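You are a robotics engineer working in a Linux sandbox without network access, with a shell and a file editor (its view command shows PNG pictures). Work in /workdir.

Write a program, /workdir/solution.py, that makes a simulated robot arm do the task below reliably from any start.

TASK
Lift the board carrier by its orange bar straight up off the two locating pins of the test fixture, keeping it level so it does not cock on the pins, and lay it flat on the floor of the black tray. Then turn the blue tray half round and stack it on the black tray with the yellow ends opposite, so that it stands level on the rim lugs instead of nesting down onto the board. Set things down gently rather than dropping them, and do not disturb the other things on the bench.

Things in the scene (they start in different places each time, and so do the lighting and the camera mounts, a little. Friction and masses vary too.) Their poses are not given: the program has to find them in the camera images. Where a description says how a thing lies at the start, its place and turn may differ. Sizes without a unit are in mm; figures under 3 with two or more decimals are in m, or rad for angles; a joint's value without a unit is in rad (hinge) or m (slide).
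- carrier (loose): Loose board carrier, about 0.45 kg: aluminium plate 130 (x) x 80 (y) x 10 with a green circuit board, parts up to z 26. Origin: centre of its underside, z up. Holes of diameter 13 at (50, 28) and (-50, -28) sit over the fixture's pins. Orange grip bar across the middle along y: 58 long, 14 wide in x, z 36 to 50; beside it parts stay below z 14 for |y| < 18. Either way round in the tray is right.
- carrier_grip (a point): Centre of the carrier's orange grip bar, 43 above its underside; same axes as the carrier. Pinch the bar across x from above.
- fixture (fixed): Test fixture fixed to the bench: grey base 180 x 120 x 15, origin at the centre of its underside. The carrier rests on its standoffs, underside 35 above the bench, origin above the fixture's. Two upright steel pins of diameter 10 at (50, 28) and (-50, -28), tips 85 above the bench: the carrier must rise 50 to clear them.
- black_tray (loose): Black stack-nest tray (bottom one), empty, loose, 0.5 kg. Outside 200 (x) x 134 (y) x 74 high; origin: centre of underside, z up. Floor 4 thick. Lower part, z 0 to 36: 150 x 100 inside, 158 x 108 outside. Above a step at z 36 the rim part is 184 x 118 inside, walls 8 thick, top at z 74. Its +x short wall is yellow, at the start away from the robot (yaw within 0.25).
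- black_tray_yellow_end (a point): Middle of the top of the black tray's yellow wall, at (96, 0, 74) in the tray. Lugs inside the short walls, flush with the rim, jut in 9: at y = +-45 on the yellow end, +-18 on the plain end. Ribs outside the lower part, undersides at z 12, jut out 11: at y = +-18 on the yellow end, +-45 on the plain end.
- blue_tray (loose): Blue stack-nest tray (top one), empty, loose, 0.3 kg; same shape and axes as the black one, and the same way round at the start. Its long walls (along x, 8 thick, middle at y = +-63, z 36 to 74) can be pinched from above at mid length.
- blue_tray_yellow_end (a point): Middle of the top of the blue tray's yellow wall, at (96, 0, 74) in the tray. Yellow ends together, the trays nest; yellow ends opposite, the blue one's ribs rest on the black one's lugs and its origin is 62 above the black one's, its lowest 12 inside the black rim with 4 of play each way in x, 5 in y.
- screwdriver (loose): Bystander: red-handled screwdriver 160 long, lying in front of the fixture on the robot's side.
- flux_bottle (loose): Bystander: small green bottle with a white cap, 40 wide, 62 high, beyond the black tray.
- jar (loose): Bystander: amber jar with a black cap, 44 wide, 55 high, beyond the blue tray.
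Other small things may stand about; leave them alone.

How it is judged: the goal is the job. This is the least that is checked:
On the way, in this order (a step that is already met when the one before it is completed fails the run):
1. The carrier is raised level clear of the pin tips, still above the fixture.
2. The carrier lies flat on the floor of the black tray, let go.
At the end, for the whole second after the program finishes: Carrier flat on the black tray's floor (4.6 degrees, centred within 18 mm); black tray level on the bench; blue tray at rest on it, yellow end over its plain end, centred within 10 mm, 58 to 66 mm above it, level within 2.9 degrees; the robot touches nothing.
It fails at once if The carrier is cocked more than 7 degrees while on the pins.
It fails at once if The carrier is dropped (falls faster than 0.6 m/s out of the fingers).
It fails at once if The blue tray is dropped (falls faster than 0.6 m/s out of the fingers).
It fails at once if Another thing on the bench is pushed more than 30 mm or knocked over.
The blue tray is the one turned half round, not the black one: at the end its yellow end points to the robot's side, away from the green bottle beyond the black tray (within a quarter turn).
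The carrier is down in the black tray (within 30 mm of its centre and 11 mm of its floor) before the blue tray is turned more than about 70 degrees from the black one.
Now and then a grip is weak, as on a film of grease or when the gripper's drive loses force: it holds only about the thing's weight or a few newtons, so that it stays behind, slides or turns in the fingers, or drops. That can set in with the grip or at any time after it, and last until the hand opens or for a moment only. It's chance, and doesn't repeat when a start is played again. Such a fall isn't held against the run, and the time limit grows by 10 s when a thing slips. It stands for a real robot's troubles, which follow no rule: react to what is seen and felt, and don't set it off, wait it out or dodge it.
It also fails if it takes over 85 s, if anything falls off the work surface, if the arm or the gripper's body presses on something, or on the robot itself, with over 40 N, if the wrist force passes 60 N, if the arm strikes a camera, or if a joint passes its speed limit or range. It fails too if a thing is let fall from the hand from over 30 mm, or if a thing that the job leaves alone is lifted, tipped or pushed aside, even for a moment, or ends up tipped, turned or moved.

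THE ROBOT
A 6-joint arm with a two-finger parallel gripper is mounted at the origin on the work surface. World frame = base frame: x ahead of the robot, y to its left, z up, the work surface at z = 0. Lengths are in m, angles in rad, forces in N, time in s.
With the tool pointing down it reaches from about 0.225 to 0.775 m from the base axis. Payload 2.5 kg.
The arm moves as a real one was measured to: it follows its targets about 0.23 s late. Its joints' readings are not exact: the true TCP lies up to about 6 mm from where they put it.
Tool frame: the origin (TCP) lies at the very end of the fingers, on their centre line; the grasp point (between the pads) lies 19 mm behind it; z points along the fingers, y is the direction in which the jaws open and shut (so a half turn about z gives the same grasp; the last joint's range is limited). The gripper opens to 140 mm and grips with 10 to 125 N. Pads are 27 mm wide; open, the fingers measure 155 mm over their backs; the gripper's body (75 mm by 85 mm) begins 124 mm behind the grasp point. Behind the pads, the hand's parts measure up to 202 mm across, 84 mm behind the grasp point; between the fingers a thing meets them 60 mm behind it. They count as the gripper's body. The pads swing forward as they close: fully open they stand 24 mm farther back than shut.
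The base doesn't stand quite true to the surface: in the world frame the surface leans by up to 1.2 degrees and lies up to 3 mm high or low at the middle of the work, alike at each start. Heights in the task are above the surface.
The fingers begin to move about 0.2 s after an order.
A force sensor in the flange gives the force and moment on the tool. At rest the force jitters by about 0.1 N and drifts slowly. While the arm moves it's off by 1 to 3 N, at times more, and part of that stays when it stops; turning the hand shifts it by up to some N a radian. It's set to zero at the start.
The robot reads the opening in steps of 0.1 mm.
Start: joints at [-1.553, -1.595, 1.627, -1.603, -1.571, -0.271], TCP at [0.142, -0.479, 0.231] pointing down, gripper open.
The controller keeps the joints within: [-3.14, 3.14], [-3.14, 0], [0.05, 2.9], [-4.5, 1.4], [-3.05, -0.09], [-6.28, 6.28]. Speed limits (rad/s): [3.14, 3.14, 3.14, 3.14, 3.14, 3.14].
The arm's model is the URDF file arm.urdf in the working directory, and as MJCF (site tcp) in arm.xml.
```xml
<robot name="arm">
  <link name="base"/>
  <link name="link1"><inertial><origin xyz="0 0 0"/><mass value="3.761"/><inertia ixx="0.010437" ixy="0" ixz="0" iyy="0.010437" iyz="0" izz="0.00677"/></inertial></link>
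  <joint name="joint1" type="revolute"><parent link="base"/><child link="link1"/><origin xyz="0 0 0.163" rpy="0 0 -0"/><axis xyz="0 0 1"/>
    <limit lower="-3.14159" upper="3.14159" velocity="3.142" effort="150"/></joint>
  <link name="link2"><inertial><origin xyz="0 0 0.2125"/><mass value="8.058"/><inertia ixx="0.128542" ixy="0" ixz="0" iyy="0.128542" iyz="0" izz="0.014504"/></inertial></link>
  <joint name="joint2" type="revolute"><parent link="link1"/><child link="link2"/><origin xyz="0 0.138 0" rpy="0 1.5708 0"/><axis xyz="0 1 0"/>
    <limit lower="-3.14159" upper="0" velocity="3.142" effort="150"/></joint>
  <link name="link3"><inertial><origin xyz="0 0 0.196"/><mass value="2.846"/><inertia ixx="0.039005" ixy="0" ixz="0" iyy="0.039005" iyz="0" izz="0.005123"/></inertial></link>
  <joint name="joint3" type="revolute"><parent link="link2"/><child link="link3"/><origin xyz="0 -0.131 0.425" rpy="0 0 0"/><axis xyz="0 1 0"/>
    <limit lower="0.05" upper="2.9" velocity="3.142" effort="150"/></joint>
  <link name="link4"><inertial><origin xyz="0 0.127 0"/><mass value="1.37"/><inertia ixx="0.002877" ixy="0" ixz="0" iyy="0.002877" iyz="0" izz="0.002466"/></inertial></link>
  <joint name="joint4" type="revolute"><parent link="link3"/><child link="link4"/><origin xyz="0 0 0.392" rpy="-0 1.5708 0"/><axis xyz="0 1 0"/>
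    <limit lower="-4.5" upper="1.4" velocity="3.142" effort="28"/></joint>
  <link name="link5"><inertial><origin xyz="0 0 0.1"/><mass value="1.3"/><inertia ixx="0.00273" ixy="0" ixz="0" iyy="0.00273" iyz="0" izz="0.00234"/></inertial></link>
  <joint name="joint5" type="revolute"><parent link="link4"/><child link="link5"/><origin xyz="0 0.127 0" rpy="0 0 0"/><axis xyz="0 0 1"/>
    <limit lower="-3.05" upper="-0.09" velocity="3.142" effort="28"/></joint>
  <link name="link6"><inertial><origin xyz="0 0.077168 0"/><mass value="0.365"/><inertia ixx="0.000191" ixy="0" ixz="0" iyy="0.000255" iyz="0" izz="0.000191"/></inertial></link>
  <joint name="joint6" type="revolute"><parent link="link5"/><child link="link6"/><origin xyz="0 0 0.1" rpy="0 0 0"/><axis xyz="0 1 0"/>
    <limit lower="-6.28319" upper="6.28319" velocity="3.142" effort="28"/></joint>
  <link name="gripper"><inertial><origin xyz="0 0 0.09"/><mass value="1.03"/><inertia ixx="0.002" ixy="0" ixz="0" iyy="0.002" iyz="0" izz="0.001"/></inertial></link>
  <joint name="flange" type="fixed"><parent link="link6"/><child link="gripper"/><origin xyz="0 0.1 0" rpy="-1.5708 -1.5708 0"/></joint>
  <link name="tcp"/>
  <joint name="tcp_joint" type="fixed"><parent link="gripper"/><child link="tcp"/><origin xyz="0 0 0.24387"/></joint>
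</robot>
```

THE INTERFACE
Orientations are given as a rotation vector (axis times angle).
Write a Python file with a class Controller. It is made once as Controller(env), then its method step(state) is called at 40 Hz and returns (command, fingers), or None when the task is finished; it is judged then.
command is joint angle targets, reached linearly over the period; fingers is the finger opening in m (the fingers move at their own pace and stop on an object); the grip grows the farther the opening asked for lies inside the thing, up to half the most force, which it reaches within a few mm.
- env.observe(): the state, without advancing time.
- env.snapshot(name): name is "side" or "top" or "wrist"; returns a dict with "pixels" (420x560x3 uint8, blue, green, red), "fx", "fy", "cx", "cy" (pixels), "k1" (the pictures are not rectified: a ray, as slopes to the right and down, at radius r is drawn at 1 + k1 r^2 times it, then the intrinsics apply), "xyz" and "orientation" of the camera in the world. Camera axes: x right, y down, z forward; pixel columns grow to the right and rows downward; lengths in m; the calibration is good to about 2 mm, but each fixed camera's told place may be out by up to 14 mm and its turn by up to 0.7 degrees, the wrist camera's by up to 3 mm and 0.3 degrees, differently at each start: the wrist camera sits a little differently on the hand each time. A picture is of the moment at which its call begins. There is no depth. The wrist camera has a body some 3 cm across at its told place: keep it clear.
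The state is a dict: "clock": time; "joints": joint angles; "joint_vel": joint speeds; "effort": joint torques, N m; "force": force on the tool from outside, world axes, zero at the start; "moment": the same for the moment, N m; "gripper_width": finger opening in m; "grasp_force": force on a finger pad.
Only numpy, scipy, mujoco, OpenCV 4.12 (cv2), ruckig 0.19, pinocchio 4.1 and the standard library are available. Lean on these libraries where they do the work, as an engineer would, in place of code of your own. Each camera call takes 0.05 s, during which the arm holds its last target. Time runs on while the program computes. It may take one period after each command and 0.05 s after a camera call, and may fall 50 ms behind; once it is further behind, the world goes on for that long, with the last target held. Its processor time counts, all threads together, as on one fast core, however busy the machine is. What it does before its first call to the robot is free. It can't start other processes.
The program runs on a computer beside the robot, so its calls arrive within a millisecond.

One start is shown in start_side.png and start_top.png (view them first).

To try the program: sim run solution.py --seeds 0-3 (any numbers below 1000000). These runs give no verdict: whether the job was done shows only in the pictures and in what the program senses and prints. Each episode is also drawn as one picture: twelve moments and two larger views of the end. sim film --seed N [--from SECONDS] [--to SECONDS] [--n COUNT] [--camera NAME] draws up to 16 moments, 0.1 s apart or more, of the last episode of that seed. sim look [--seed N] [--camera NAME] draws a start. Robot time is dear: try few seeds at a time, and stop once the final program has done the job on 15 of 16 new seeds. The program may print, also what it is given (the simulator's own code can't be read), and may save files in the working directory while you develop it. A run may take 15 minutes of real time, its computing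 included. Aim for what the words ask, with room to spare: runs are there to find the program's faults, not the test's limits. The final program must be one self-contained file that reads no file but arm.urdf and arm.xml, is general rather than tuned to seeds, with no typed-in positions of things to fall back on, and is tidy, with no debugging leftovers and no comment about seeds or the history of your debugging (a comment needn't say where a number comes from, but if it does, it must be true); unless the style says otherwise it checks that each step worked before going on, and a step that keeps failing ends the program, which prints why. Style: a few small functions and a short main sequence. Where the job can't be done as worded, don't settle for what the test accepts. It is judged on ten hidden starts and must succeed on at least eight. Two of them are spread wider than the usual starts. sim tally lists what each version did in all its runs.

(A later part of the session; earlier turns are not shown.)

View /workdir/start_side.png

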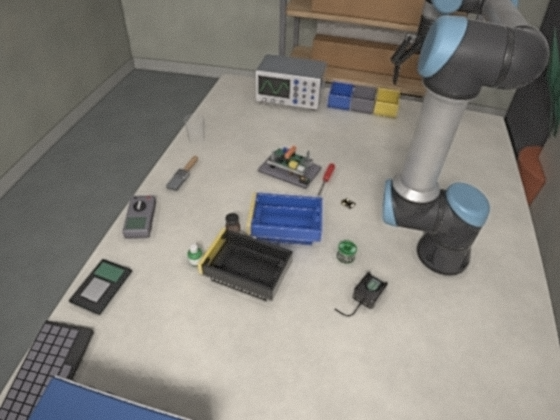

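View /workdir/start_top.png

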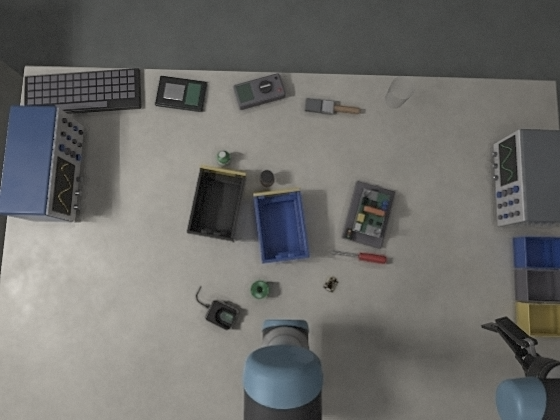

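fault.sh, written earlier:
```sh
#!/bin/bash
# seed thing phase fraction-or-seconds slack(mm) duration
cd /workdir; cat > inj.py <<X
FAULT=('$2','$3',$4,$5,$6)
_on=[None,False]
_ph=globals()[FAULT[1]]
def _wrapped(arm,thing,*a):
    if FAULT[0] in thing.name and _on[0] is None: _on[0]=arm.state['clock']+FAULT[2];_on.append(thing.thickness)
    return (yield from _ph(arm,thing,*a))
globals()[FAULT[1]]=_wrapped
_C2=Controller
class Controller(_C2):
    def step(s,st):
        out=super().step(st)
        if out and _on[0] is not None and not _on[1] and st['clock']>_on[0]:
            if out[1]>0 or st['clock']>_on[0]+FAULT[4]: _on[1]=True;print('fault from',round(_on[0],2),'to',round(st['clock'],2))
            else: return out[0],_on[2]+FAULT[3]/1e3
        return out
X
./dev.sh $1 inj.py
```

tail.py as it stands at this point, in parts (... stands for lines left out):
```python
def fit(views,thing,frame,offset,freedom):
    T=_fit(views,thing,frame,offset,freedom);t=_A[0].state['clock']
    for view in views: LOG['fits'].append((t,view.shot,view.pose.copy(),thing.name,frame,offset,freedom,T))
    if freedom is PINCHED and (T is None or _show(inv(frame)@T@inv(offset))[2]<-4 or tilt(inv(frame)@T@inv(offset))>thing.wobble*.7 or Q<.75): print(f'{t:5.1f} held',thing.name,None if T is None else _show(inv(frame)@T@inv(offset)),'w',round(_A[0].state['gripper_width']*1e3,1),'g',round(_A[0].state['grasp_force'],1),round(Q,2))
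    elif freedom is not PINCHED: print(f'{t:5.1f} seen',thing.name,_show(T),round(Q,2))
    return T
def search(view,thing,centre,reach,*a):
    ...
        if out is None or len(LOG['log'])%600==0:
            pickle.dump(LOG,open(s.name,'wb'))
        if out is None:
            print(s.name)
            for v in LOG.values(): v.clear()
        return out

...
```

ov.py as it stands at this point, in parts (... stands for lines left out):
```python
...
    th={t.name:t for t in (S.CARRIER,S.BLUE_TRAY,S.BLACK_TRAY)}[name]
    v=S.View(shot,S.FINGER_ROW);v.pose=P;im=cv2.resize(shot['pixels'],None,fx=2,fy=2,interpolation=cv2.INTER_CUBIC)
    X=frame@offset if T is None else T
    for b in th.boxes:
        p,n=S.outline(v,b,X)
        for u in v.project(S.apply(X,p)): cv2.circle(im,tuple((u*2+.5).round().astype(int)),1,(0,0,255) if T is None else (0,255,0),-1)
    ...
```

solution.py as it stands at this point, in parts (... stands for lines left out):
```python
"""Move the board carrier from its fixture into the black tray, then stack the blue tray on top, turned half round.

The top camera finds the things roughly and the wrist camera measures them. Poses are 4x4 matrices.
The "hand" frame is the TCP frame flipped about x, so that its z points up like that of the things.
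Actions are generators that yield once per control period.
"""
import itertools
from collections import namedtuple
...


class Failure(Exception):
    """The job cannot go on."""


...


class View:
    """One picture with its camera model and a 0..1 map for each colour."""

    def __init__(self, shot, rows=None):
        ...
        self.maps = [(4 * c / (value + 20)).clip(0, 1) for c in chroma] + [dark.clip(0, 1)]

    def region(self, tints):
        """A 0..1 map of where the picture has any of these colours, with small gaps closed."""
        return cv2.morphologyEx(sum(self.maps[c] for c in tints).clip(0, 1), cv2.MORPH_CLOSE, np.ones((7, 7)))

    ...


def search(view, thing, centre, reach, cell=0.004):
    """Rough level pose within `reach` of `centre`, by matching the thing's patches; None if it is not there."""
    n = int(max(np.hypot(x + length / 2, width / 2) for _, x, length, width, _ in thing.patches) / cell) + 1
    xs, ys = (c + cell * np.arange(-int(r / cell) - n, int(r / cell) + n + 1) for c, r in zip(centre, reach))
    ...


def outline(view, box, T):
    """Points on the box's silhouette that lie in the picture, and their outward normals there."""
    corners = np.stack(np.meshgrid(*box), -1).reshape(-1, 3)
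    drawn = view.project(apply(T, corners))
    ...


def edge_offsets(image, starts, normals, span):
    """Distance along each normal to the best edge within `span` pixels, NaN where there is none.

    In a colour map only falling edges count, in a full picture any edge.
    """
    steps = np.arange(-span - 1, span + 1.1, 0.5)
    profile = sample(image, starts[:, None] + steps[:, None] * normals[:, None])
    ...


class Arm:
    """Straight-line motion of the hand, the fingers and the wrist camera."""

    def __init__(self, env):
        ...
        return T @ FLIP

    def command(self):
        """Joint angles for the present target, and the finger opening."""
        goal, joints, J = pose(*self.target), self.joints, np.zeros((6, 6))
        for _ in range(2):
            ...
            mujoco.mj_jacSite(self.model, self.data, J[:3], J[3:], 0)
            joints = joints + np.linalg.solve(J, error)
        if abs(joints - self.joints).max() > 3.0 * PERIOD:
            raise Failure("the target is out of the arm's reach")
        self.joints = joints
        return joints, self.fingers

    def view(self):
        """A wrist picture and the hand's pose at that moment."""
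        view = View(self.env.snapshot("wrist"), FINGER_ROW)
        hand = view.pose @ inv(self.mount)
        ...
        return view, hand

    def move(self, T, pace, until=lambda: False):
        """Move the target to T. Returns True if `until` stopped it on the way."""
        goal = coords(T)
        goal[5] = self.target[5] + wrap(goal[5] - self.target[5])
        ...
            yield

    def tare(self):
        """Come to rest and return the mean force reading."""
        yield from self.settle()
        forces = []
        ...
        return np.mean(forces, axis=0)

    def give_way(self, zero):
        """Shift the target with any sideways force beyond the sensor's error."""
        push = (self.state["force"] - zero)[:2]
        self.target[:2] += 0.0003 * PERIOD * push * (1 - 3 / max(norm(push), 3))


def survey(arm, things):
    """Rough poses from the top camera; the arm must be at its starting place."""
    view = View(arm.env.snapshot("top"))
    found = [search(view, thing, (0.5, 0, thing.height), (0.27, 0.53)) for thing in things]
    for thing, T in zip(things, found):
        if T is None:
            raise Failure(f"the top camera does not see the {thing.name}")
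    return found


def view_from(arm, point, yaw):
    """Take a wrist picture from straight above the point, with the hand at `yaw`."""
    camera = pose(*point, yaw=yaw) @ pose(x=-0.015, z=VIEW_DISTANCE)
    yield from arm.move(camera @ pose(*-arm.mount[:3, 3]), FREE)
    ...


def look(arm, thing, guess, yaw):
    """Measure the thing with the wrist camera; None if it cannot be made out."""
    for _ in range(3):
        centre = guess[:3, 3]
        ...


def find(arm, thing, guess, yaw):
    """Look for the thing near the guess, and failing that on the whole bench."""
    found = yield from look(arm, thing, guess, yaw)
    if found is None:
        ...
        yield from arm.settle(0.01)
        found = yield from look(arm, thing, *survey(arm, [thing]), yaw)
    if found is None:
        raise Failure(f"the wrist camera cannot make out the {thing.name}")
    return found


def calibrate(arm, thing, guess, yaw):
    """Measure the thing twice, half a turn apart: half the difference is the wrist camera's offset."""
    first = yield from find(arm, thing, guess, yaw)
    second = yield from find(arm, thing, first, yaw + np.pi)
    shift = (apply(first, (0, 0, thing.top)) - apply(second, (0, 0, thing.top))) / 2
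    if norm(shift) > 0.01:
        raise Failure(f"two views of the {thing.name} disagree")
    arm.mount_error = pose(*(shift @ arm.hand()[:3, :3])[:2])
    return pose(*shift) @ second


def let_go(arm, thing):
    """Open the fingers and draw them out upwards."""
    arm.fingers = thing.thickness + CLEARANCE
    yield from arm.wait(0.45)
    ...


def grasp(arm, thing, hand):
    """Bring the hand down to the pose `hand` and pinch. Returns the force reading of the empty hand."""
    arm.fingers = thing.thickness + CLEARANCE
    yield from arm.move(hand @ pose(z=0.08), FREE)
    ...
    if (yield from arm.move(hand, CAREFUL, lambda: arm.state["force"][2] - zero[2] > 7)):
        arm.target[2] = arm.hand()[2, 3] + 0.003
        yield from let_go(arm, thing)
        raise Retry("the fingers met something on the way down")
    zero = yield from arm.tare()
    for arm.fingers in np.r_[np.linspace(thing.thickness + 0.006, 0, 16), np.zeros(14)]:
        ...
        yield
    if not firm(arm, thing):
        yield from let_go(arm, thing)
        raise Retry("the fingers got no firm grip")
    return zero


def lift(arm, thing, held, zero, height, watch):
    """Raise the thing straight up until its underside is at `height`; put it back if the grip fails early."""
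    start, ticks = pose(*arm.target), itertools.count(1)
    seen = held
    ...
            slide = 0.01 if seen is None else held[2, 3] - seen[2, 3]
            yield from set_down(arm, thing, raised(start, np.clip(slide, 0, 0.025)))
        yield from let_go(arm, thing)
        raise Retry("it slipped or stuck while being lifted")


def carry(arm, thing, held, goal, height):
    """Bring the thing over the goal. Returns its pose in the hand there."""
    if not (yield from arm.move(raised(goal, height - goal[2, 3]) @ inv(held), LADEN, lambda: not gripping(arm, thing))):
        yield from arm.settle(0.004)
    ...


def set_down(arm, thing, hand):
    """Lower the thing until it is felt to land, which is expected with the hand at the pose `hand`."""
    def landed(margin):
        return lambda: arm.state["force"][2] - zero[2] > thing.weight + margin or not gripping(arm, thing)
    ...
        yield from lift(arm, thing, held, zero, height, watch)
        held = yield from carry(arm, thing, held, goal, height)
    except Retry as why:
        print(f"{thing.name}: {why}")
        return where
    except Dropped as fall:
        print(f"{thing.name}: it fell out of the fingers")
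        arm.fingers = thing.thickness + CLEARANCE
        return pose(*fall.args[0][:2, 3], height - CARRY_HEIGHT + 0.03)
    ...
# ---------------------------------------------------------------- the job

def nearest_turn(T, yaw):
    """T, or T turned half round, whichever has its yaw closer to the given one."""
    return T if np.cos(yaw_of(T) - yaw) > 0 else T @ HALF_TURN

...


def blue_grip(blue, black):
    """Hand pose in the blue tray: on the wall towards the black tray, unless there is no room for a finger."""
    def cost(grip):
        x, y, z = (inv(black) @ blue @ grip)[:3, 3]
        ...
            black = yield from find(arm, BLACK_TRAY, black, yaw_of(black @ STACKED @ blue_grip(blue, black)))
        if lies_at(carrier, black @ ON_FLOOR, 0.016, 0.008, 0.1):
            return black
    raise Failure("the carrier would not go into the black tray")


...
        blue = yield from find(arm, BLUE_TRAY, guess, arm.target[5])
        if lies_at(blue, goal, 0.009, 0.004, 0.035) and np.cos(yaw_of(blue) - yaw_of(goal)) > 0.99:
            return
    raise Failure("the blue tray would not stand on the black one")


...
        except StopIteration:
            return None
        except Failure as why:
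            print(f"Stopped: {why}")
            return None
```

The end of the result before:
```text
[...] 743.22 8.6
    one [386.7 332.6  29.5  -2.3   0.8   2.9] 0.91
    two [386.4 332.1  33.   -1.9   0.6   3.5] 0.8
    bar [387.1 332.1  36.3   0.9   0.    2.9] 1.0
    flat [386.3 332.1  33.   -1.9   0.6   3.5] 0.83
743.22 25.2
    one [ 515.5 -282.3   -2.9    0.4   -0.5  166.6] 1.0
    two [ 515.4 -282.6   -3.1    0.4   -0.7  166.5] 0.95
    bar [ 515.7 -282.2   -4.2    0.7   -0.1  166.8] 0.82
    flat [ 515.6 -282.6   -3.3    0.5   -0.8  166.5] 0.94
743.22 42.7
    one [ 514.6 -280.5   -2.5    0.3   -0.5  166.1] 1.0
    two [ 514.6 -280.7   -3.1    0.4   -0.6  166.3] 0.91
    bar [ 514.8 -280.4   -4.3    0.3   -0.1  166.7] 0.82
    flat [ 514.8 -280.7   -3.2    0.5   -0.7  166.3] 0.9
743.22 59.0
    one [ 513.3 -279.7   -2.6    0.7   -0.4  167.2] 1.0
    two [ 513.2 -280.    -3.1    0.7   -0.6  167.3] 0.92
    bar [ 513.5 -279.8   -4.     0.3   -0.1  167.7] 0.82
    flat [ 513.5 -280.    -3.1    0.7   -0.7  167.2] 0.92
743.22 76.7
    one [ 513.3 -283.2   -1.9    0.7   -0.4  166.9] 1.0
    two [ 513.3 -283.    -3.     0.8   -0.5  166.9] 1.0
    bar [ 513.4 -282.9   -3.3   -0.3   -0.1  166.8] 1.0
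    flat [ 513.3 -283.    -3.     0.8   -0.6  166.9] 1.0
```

```bash
cd /workdir; cat > solution.py <<'E'
"""Move the board carrier from its fixture into the black tray, then stack the blue tray on top, turned half round.

The top camera finds the things roughly and the wrist camera measures them. Poses are 4x4 matrices.
The "hand" frame is the TCP frame flipped about x, so that its z points up like that of the things.
Actions are generators that yield once per control period.
"""
import itertools
from collections import namedtuple

import cv2
import mujoco
import numpy as np
import ruckig
from numpy.linalg import inv, norm
from scipy.spatial.transform import Rotation

cv2.setNumThreads(1)


class Failure(Exception):
    """The job cannot go on."""


class Retry(Exception):
    """This try did not work. Arguments: the reason, and about where the thing is now."""


# ---------------------------------------------------------------- geometry

def pose(x=0.0, y=0.0, z=0.0, roll=0.0, pitch=0.0, yaw=0.0):
    T = np.eye(4)
    T[:3, :3] = Rotation.from_euler("xyz", (roll, pitch, yaw)).as_matrix()
    T[:3, 3] = x, y, z
    return T


def coords(T):
    return np.r_[T[:3, 3], Rotation.from_matrix(T[:3, :3]).as_euler("xyz")]


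def apply(T, points):
    return points @ T[:3, :3].T + T[:3, 3]


def raised(T, height):
    return pose(z=height) @ T


def tilt(T):
    return np.arccos(min(T[2, 2], 1.0))


def yaw_of(T):
    return np.arctan2(T[1, 0], T[0, 0])


def wrap(angle):
    return (angle + np.pi) % (2 * np.pi) - np.pi


def nearest_turn(T, yaw):
    """T, or T turned half round, whichever has its yaw closer to the given one."""
    return T if np.cos(yaw_of(T) - yaw) > 0 else T @ HALF_TURN


HALF_TURN = pose(yaw=np.pi)
FLIP = pose(roll=np.pi)

# ---------------------------------------------------------------- the things

BLUE, YELLOW, ORANGE, GREEN, DARK = range(5)

Thing = namedtuple("Thing", [
    "name",
    "height",  # of its origin above the bench at the start
    "top",  # height of its upper face above its origin
    "patches",  # how it looks from above: (colour, x, length, width, weight)
    "box", "tints",  # the x, y and z ranges and the colours of the part whose outline is measured
    "grip",  # pose of the hand on it
    "thickness",  # of what the fingers close on
    "weight",
    "undo",  # how far it can have been lifted and still be put back
], defaults=[None] * 4)

RIM = (-0.100, 0.100), (-0.067, 0.067), (0.036, 0.074)
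BAR = (-0.0063, 0.0063), (-0.0283, 0.0283), (0.037, 0.049)  # a little small, as its edges are rounded
YELLOW_END = [(YELLOW, 0.096, 0.008, 0.134, 1), (YELLOW, 0.096, 0.05, 0.134, -1)]

CARRIER = Thing("carrier", 0.035, 0.050,
                [(ORANGE, 0, 0.014, 0.058, 1.5), (ORANGE, 0, 0.04, 0.1, -1.5), (GREEN, 0, 0.12, 0.07, 1)],
                BAR, [ORANGE], pose(z=0.026, yaw=np.pi / 2), thickness=0.014, weight=4.4, undo=0.045)
BLUE_TRAY = Thing("blue tray", 0.0, 0.074,
                  [(BLUE, 0, 0.2, 0.134, 2), (BLUE, 0, 0.26, 0.19, -2)] + YELLOW_END,
                  RIM, [BLUE, YELLOW], pose(y=0.063, z=0.046), thickness=0.008, weight=2.9, undo=np.inf)
BLACK_TRAY = Thing("black tray", 0.0, 0.074,
                   [(DARK, 0, 0.2, 0.134, 2), (DARK, 0, 0.26, 0.19, -2), (BLUE, 0, 0.2, 0.134, -1)] + YELLOW_END,
                   RIM, [DARK, YELLOW])

ON_FLOOR = pose(z=0.004)  # the carrier in the black tray
STACKED = pose(z=0.062, yaw=np.pi)  # the blue tray on the black one


# ---------------------------------------------------------------- vision

class View:
    """One picture with its camera model and a 0..1 map for each colour."""

    def __init__(self, shot, rows=None):
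        self.shot = shot
        self.pose = pose(*shot["xyz"], *Rotation.from_rotvec(shot["orientation"]).as_euler("xyz"))
        self.pixels = shot["pixels"][:rows].astype(np.float32)
        b, g, r = cv2.split(self.pixels)
        value = np.maximum(np.maximum(b, g), r)
        chroma = [b - np.maximum(g, r), np.minimum(r, g) - b - abs(r - g) / 2,
                  np.minimum(r - g, 3 * (g - b)), 2 * (g - np.maximum(r, b))]
        dark = 1.5 - 1.5 * value / np.percentile(value[::4, ::4], 65)
        self.maps = [(4 * c / (value + 20)).clip(0, 1) for c in chroma] + [dark.clip(0, 1)]

    def region(self, tints):
        """A 0..1 map of where the picture has any of these colours, with small gaps closed."""
        return cv2.morphologyEx(sum(self.maps[c] for c in tints).clip(0, 1), cv2.MORPH_CLOSE, np.ones((7, 7)))

    def project(self, points):
        s = self.shot
        local = apply(inv(self.pose), points)
        ray = local[..., :2] / local[..., 2:]
        return ray * (1 + s["k1"] * (ray * ray).sum(-1, keepdims=True)) * (s["fx"], s["fy"]) + (s["cx"], s["cy"])


def sample(image, where):
    return cv2.remap(image, where.astype(np.float32), None, cv2.INTER_LINEAR, borderMode=cv2.BORDER_REPLICATE)


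def search(view, thing, centre, reach, cell=0.004):
    """Rough level pose within `reach` of `centre`, by matching the thing's patches; None if it is not there."""
    n = int(max(np.hypot(x + length / 2, width / 2) for _, x, length, width, _ in thing.patches) / cell) + 1
    xs, ys = (c + cell * np.arange(-int(r / cell) - n, int(r / cell) + n + 1) for c, r in zip(centre, reach))
    grid = view.project(np.stack(np.meshgrid(xs, ys, centre[2] + thing.top), -1)[:, :, 0])
    colours = sorted({patch[0] for patch in thing.patches})
    plan = np.dstack([sample(view.maps[c], grid) for c in colours])
    u, v = np.meshgrid(*[np.arange(-n, n + 1) * cell] * 2)
    template = np.zeros((*u.shape, len(colours)), np.float32)
    for colour, x, length, width, weight in thing.patches:
        patch = ((length / 2 - abs(u - x)) / cell + 0.5).clip(0, 1) * ((width / 2 - abs(v)) / cell + 0.5).clip(0, 1)
        template[..., colours.index(colour)] += weight * patch / patch.sum()
    best, found = 0.45, None
    for degrees in range(0, 360, 6):
        turned = cv2.warpAffine(template, cv2.getRotationMatrix2D((n, n), -degrees, 1), u.shape)
        _, score, _, (i, j) = cv2.minMaxLoc(cv2.matchTemplate(plan, turned, cv2.TM_CCORR))
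        if score > best:
            best, found = score, pose(xs[i + n], ys[j + n], centre[2], yaw=np.radians(degrees))
    global SC; SC = best
    return found


def outline(view, box, T):
    """Points on the box's silhouette that lie in the picture, and their outward normals there."""
    corners = np.stack(np.meshgrid(*box), -1).reshape(-1, 3)
    drawn = view.project(apply(T, corners))
    hull = cv2.convexHull(drawn.astype(np.float32), returnPoints=False).ravel()
    points, normals = [], []
    for a, b in zip(hull, np.roll(hull, -1)):
        du, dv = drawn[b] - drawn[a]
        count = int(np.hypot(du, dv) / 3)
        points.append(np.linspace(corners[a], corners[b], count + 2)[1:-1])
        normals.append(np.tile((dv, -du), (count, 1)) / np.hypot(du, dv))
    points, normals = np.vstack(points), np.vstack(normals)
    drawn = view.project(apply(T, points))
    inside = ((drawn > 3) & (drawn < np.array(view.pixels.shape[1::-1]) - 4)).all(1)
    return points[inside], normals[inside]


def edge_offsets(image, starts, normals, span):
    """Distance along each normal to the best edge within `span` pixels, NaN where there is none.

    In a colour map only falling edges count, in a full picture any edge.
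    """
    steps = np.arange(-span - 1, span + 1.1, 0.5)
    profile = sample(image, starts[:, None] + steps[:, None] * normals[:, None])
    drop, steps = profile[:, :-4] - profile[:, 4:], steps[2:-2]
    strength = drop if image.ndim == 2 else norm(drop, axis=-1) / 100
    strength = cv2.blur(strength, (1, 3)) * (1 - 0.4 * (steps / span) ** 2)
    peak = strength.max(1)
    weight = (strength - 0.7 * peak[:, None]).clip(0) * (abs(steps - steps[strength.argmax(1), None]) <= 1.5)
    return np.where(peak > 0.12, weight @ steps / (weight.sum(1) + 1e-9), np.nan)


def edge_equations(view, image, box, poses, span):
    """One row for each outline point: how far it moves from the first pose to each other, and its edge offset."""
    points, normals = outline(view, box, poses[0])
    if not len(points):
        return np.empty((0, len(poses)))
    drawn = [view.project(apply(T, points)) for T in poses]
    moves = [((other - drawn[0]) * normals).sum(1) for other in drawn[1:]]
    return np.column_stack([*moves, edge_offsets(image, drawn[0], normals, span)])


def fit(views, thing, frame, offset, freedom):
    """Fit the thing's outline, first by colour and then by contrast; None if it does not match.

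    The fit starts from `frame @ offset`; `freedom` says how far the frame may shift and turn, in its own axes.
    """
    prior, x, nudge = np.diag(np.power(freedom, -2.0)), np.zeros(6), 1e-5
    regions, pictures = [view.region(thing.tints) for view in views], [view.pixels for view in views]
    for span, images in zip((24, 12, 6, 4, 2.5, 2.5), [regions] * 3 + [pictures] * 3):
        poses = [frame @ pose(*x + d) @ offset for d in nudge * np.eye(7, 6, -1)]
        rows = np.vstack([edge_equations(view, image, thing.box, poses, span) for view, image in zip(views, images)])
        seen = rows[np.isfinite(rows[:, 6])]
        if len(seen) < 20:
            return None
        J, offsets, miss = seen[:, :6] / nudge, seen[:, 6], 0
        for _ in range(8):
            weighted = J.T / (1 + (5 * miss / span) ** 2) / 4
            step = np.linalg.solve(weighted @ J + prior, weighted @ offsets - prior @ x)
            miss = offsets - J @ step
        x = x + step
    global Q; Q = np.sum(abs(miss) < 1) / len(rows)
    return frame @ pose(*x) @ offset if np.sum(abs(miss) < 1) > 0.65 * len(rows) else None


# ---------------------------------------------------------------- the arm

PERIOD = 0.025
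MAX_YAW = 5.0  # keeps the last joint within its range
FINGER_ROW = 222  # the fingers hide the wrist picture below this row

# Paces: speed in m/s, acceleration in m/s2, turning speed in rad/s.
FREE = 0.45, 1.2, 2.0
LADEN = 0.25, 0.6, 1.5
HOIST = 0.06, 0.3, 0.5
CAREFUL = 0.04, 0.4, 0.5
CREEP = 0.012, 0.2, 0.1


class Arm:
    """Straight-line motion of the hand, the fingers and the wrist camera."""

    def __init__(self, env):
        self.model = mujoco.MjModel.from_xml_path("arm.xml")
        self.data = mujoco.MjData(self.model)
        self.env = env
        self.last_squeeze = -np.inf
        self.update(env.observe())
        self.joints = np.array(self.state["joints"])
        self.home = self.hand()
        self.target = coords(self.home)
        self.fingers = 0.03
        self.mount = inv(self.home) @ View(env.snapshot("wrist")).pose
        self.mount_error = np.eye(4)

    def update(self, state):
        self.state = state
        if state["grasp_force"] > 0.1:
            self.last_squeeze = state["clock"]

    def hand(self, joints=None):
        self.data.qpos[:] = self.state["joints"] if joints is None else joints
        mujoco.mj_kinematics(self.model, self.data)
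        T = np.eye(4)
        T[:3, :3], T[:3, 3] = self.data.site_xmat[0].reshape(3, 3), self.data.site_xpos[0]
        return T @ FLIP

    def command(self):
        """Joint angles for the present target, and the finger opening."""
        goal, joints, J = pose(*self.target), self.joints, np.zeros((6, 6))
        for _ in range(2):
            now = self.hand(joints)
            error = np.r_[goal[:3, 3] - now[:3, 3], Rotation.from_matrix(goal[:3, :3] @ now[:3, :3].T).as_rotvec()]
            mujoco.mj_comPos(self.model, self.data)
            mujoco.mj_jacSite(self.model, self.data, J[:3], J[3:], 0)
            joints = joints + np.linalg.solve(J, error)
        if abs(joints - self.joints).max() > 3.1 * PERIOD:
            raise Failure("the target is out of the arm's reach")
        self.joints = joints
        return joints, self.fingers

    def view(self):
        """A wrist picture and the hand's pose at that moment."""
        view = View(self.env.snapshot("wrist"), FINGER_ROW)
        hand = view.pose @ inv(self.mount)
        view.pose = hand @ self.mount_error @ self.mount
        return view, hand

    def move(self, T, pace, until=lambda: False):
        """Move the target to T. Returns True if `until` stopped it on the way."""
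        goal = coords(T)
        goal[5] = self.target[5] + wrap(goal[5] - self.target[5])
        if abs(goal[5]) > MAX_YAW:
            goal[5] = wrap(goal[5])
        speed, acceleration, spin = pace
        plan, path = ruckig.InputParameter(6), ruckig.Trajectory(6)
        plan.current_position, plan.target_position = self.target, goal
        plan.max_velocity = [speed] * 3 + [spin] * 3
        plan.max_acceleration = [acceleration] * 3 + [2.5 * spin] * 3
        plan.max_jerk = [10 * a for a in plan.max_acceleration]
        swing = np.arctan2(goal[1], goal[0]) - np.arctan2(self.target[1], self.target[0])
        plan.minimum_duration = abs(goal[5] - self.target[5] - swing) / 1.7  # spares the last joint
        plan.synchronization = ruckig.Synchronization.Phase
        ruckig.Ruckig(6).calculate(plan, path)
        last = self.target.copy()
        for t in np.arange(PERIOD, path.duration + PERIOD, PERIOD):
            point = np.array(path.at_time(t)[0])
            self.target, last = self.target + point - last, point
            yield
            if until():
                return True
        return False

    def wait(self, seconds):
        for _ in range(round(seconds / PERIOD)):
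            yield

    def settle(self, within=0.001):
        """Wait for the hand to catch up with its target."""
        for _ in self.wait(1.0):
            if norm(coords(inv(self.hand()) @ pose(*self.target)) * (1, 1, 1, 0.2, 0.2, 0.2)) < within:
                return
            yield

    def tare(self):
        """Come to rest and return the mean force reading."""
        yield from self.settle()
        forces = []
        for _ in self.wait(0.125):
            yield
            forces.append(self.state["force"])
        return np.mean(forces, axis=0)

    def give_way(self, zero):
        """Shift the target with any sideways force beyond the sensor's error."""
        push = (self.state["force"] - zero)[:2]
        self.target[:2] += 0.0003 * PERIOD * push * (1 - 3 / max(norm(push), 3))


# ---------------------------------------------------------------- finding things

VIEW_DISTANCE = 0.35
# Freedom of the fit: for a tray, for the bar (whose turn about its own length does not show), and in the fingers.
LYING = 0.05, 0.05, 0.05, 0.2, 0.2, 0.1
BAR_LYING = 0.05, 0.05, 0.05, 0.1, 0.001, 0.1
PINCHED = 0.003, 0.001, 0.01, 0.03, 0.07, 0.01


def survey(arm, things):
    """Rough poses from the top camera; the arm must be at its starting place."""
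    view = View(arm.env.snapshot("top"))
    found = [search(view, thing, (0.5, 0, thing.height), (0.27, 0.53)) for thing in things]
    for thing, T in zip(things, found):
        if T is None:
            raise Failure(f"the top camera does not see the {thing.name}")
    return found


def view_from(arm, point, yaw):
    """Take a wrist picture from straight above the point, with the hand at `yaw`."""
    camera = pose(*point, yaw=yaw) @ pose(x=-0.015, z=VIEW_DISTANCE)
    yield from arm.move(camera @ pose(*-arm.mount[:3, 3]), FREE)
    yield from arm.settle()
    return arm.view()[0]


def look(arm, thing, guess, yaw):
    """Measure the thing with the wrist camera; None if it cannot be made out."""
    for _ in range(3):
        centre = guess[:3, 3]
        views = [(yield from view_from(arm, centre + (0, 0, thing.top), yaw))]
        guess = search(views[0], thing, centre, (0.1, 0.1))
        if guess is None:
            return None
        if norm(guess[:3, 3] - centre) > 0.035:
            continue
        if thing is CARRIER:  # the bar is too small for its size in one picture to give its height
            aside = apply(nearest_turn(guess, yaw_of(pose(yaw=0))), (-0.11, 0, thing.top))
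            views.append((yield from view_from(arm, aside, yaw_of(nearest_turn(guess @ thing.grip, yaw)))))
        found = fit(views, thing, raised(guess, thing.top), pose(z=-thing.top), BAR_LYING if thing is CARRIER else LYING)
        if found is not None:
            return found
    return None


def find(arm, thing, guess, yaw):
    """Look for the thing near the guess, and failing that on the whole bench."""
    found = yield from look(arm, thing, guess, yaw)
    if found is None:
        yield from arm.move(arm.home, FREE)
        yield from arm.settle(0.01)
        found = yield from look(arm, thing, *survey(arm, [thing]), yaw)
    if found is None:
        raise Failure(f"the wrist camera cannot make out the {thing.name}")
    return found


def calibrate(arm, thing, guess):
    """Measure the thing twice, half a turn apart: half the difference is the wrist camera's offset."""
    first = yield from find(arm, thing, guess, yaw_of(guess))
    second = yield from find(arm, thing, first, yaw_of(first) + np.pi)
    shift = (apply(first, (0, 0, thing.top)) - apply(second, (0, 0, thing.top))) / 2
    if norm(shift) > 0.01:
        raise Failure(f"two views of the {thing.name} disagree")
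    arm.mount_error = pose(*(shift @ arm.hand()[:3, :3])[:2])
    return pose(*shift) @ second


def in_hand(arm, thing, held):
    """The thing's pose in the hand: `held` itself unless it is seen to have slid or turned."""
    if thing is CARRIER:  # the fingers hide its bar
        return held
    view, hand = arm.view()
    found = fit([view], thing, hand, held, PINCHED)
    if found is None:
        return held
    change = inv(hand) @ found @ inv(held)
    return change @ held if abs(change[2, 3]) > 0.006 or tilt(change) > 0.04 else held


# ---------------------------------------------------------------- moving things

CLEARANCE = 0.02  # how much wider than a thing the fingers open
CARRY_HEIGHT = 0.11  # underside of a carried thing: clear of pins and rims even if it slides down the pads


def gripping(arm, thing):
    return arm.state["gripper_width"] > thing.thickness - 0.006 and arm.state["clock"] - arm.last_squeeze < 0.25


def firm(arm, thing):
    return abs(arm.state["gripper_width"] - thing.thickness) < 0.006 and arm.state["grasp_force"] > 45


def let_go(arm, thing):
    """Open the fingers and draw them out upwards."""
    arm.fingers = thing.thickness + CLEARANCE
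    yield from arm.wait(0.45)
    yield from arm.move(pose(*arm.target) @ pose(z=0.09), LADEN)


def grasp(arm, thing, where, hand):
    """Bring the hand down to the pose `hand` and pinch. Returns the force reading of the empty hand."""
    arm.fingers = thing.thickness + CLEARANCE
    yield from arm.move(hand @ pose(z=0.09), FREE)
    yield from arm.move(hand @ pose(z=0.036), LADEN)
    zero = yield from arm.tare()
    if (yield from arm.move(hand, CAREFUL, lambda: arm.state["force"][2] - zero[2] > 7)):
        yield from arm.move(pose(*arm.target) @ pose(z=0.09), FREE)
        raise Retry("the fingers met something on the way down", where)
    zero = yield from arm.tare()
    for opening in np.r_[np.linspace(thing.thickness + 0.006, 0, 16), np.zeros(14)]:
        arm.fingers = opening
        arm.give_way(zero)
        yield
    if not firm(arm, thing):
        yield from let_go(arm, thing)
        raise Retry("the fingers got no firm grip", where)
    return zero


def lift(arm, thing, held, zero, height):
    """Raise the thing straight up until its underside is at `height`; put it back if the grip fails early."""
    start, ticks, seen = pose(*arm.target), itertools.count(1), held

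    def trouble():
        nonlocal seen
        arm.give_way(zero)
        if arm.target[2] - start[2, 3] > thing.undo:
            return not gripping(arm, thing)
        if next(ticks) % 15 == 0:
            seen = in_hand(arm, thing, held)
        return seen is not held or not firm(arm, thing) or norm(arm.state["force"] - zero) > 30

    if (yield from arm.move(raised(start, max(height - (start @ held)[2, 3], 0.06)), HOIST, trouble)):
        if gripping(arm, thing):
            yield from set_down(arm, thing, raised(start, np.clip(held[2, 3] - seen[2, 3], 0, 0.025)))
        yield from let_go(arm, thing)
        raise Retry("it slipped or stuck while being lifted", start @ held)


def carry(arm, thing, held, goal, height):
    """Bring the thing over the goal. Returns its pose in the hand there."""
    over = raised(goal, height - goal[2, 3])
    if not (yield from arm.move(over @ inv(held), LADEN, lambda: not gripping(arm, thing))):
        yield from arm.settle(0.004)
    if not gripping(arm, thing):
        arm.fingers = thing.thickness + CLEARANCE
        raise Retry("it fell out of the fingers", pose(*(arm.hand() @ held)[:2, 3], height - CARRY_HEIGHT + 0.025))
    seen = in_hand(arm, thing, held)
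    yield from arm.move(over @ inv(seen), LADEN)
    return seen


def set_down(arm, thing, hand):
    """Lower the thing until it is felt to land, which is expected with the hand at the pose `hand`."""
    def landed(margin):
        return lambda: arm.state["force"][2] - zero[2] > thing.weight + margin or not gripping(arm, thing)

    zero = arm.state["force"]
    if not (yield from arm.move(raised(hand, np.clip(arm.target[2] - hand[2, 3], 0, 0.018)), HOIST, landed(5))):
        zero = yield from arm.tare()
        yield from arm.move(raised(hand, -0.01), CREEP, landed(1.5))
    arm.target[2] = arm.hand()[2, 3]
    yield from arm.wait(0.1)


def transfer(arm, thing, where, hand, goal, bench):
    """One try at moving the thing from `where` to `goal`. Returns its pose as measured afterwards."""
    guess = goal
    try:
        zero = yield from grasp(arm, thing, where, hand)
        held = in_hand(arm, thing, inv(hand) @ where)
        yield from lift(arm, thing, held, zero, bench + CARRY_HEIGHT)
        held = yield from carry(arm, thing, held, goal, bench + CARRY_HEIGHT)
        yield from set_down(arm, thing, goal @ inv(held))
        yield from let_go(arm, thing)
    except Retry as retry:
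        why, guess = retry.args
        print(f"{thing.name}: {why}")
    return (yield from find(arm, thing, guess, arm.target[5]))


# ---------------------------------------------------------------- the job

TRIES = 4


def levelled(carrier):
    """The carrier's pose without its tilt, unless that is more than the error of measuring it."""
    bar = pose(*apply(carrier, (0, 0, CARRIER.top)), yaw=yaw_of(carrier))
    return carrier if tilt(carrier) > 0.1 else raised(bar, -CARRIER.top)


def blue_grip(blue, black):
    """Hand pose in the blue tray: on the wall towards the black tray, unless there is no room for a finger."""
    def cost(grip):
        x, y, z = (inv(black) @ blue @ grip)[:3, 3]
        return abs(x) < 0.135 and abs(y) < 0.102 and z < 0.085, np.hypot(x, y)

    return min([BLUE_TRAY.grip, HALF_TURN @ BLUE_TRAY.grip], key=cost)


def lies_at(T, goal, sideways, height, lean):
    error = inv(goal) @ T
    return norm(error[:2, 3]) < sideways and abs(error[2, 3]) < height and tilt(error) < lean


def load_carrier(arm, carrier, black, blue):
    """Get the carrier into the black tray. Returns the tray's pose, measured with the hand turned as for stacking."""
    carrier = yield from find(arm, CARRIER, carrier, yaw_of(nearest_turn(carrier @ CARRIER.grip, arm.target[5])))
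    for _ in range(TRIES):
        carrier = levelled(carrier)
        hand = nearest_turn(carrier @ CARRIER.grip, arm.target[5])
        goal = nearest_turn(black @ ON_FLOOR, yaw_of(carrier))
        carrier = yield from transfer(arm, CARRIER, carrier, hand, goal, black[2, 3])
        if norm(carrier[:2, 3] - black[:2, 3]) < 0.15:
            black = yield from find(arm, BLACK_TRAY, black, yaw_of(black @ STACKED @ blue_grip(blue, black)))
        if lies_at(levelled(carrier), black @ ON_FLOOR, 0.017, 0.007, 0.08):
            return black
    raise Failure("the carrier would not go into the black tray")


def stack_trays(arm, blue, black):
    blue = yield from find(arm, BLUE_TRAY, blue, yaw_of(blue @ blue_grip(blue, black)))
    for _ in range(TRIES):
        goal = black @ STACKED
        blue = yield from transfer(arm, BLUE_TRAY, blue, blue @ blue_grip(blue, black), goal, black[2, 3])
        if lies_at(blue, goal, 0.009, 0.004, 0.035) and np.cos(yaw_of(blue) - yaw_of(goal)) > 0.99:
            return
    raise Failure("the blue tray would not stand on the black one")


def job(arm):
    carrier, black, blue = survey(arm, [CARRIER, BLACK_TRAY, BLUE_TRAY])
    black = yield from calibrate(arm, BLACK_TRAY, black)
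    black = yield from load_carrier(arm, carrier, black, blue)
    yield from stack_trays(arm, blue, black)


class Controller:
    def __init__(self, env):
        self.arm = Arm(env)
        self.job = job(self.arm)

    def step(self, state):
        self.arm.update(state)
        try:
            next(self.job)
            return self.arm.command()
        except StopIteration:
            return None
        except Failure as why:
            print(f"Stopped: {why}")
            return None
E
sed -i 's/nearest_turn(guess, yaw_of(pose(yaw=0)))/nearest_turn(guess, 0)/' solution.py
python3 - <<'E'
t=open('tail.py').read()
t=t.replace("thing.wobble*.7","0.03").replace("_show(T),round(Q,2))","_show(T),round(Q,2),'sc',round(SC,2))").replace("LOG=dict","Q=0\nLOG=dict")
t=t.replace("            print(s.name)\n","            print(s.name);weak=[round(l[0]['clock'],1) for a,l in zip(LOG['log'],LOG['log'][12:]) if a[2]==0 and l[2]==0 and l[0]['grasp_force']<55]\n            if weak: print('WEAK',weak[0],weak[-1],len(weak))\n")
open('tail.py','w').write(t)
t=open('ov.py').read().replace("for b in th.boxes:","for b in [th.box]:")
open('ov.py','w').write(t)
E
./fault.sh 3 blue carry 1.2 1 0.4;  python3 ov.py - 36 80
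```

View /workdir/m2.png

```text
seed 3: ran (60.88 s, 1.32 s of it while the program computed)
  peaks (forces smoothed over 0.04 s; joint_speed as a share of its limit): {'wrist_N': 11.54, 'joint_speed': 0.71}
  printed:
      2.5 seen black tray [ 514.48 -279.59   -8.22    1.42    1.19  -13.54] 1.0 sc 1.1
      5.2 seen black tray [ 516.02 -282.14   -7.98    0.53    0.79  -13.54] 1.0 sc 1.13
      8.6 seen carrier [387.08 332.4   35.33  -0.27   0.     2.47] 1.0 sc 1.29
     21.3 touch 1.2
     24.9 seen carrier [ 515.88 -281.58   -4.75   -0.52   -0.    166.4 ] 1.0 sc 1.23
     26.6 seen black tray [ 515.34 -280.26   -8.23    1.47    1.07  -13.52] 1.0 sc 1.02
     29.3 seen blue tray [494.02  84.49  -3.51   0.03   0.95   1.43] 0.92 sc 1.27
    blue tray: the fingers got no firm grip
     35.8 seen blue tray [494.01  83.64  -3.32   0.3    0.92   1.45] 0.94 sc 1.34
    fault from 43.46 to 43.88
    blue tray: it fell out of the fingers
     46.2 seen blue tray [ 445.23 -108.87   12.67   -2.51   13.47   99.52] 0.9 sc 0.93
     56.9 touch 0.7
     59.4 seen blue tray [ 514.19 -284.02   54.49    0.01   -1.06  166.68] 1.0 sc 1.25
    data/run_1799219036.50.pkl
    WEAK 33.3 44.0 16
seed 3 drawn, picture: /workdir/pics/film_17_3.png
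1 run
```

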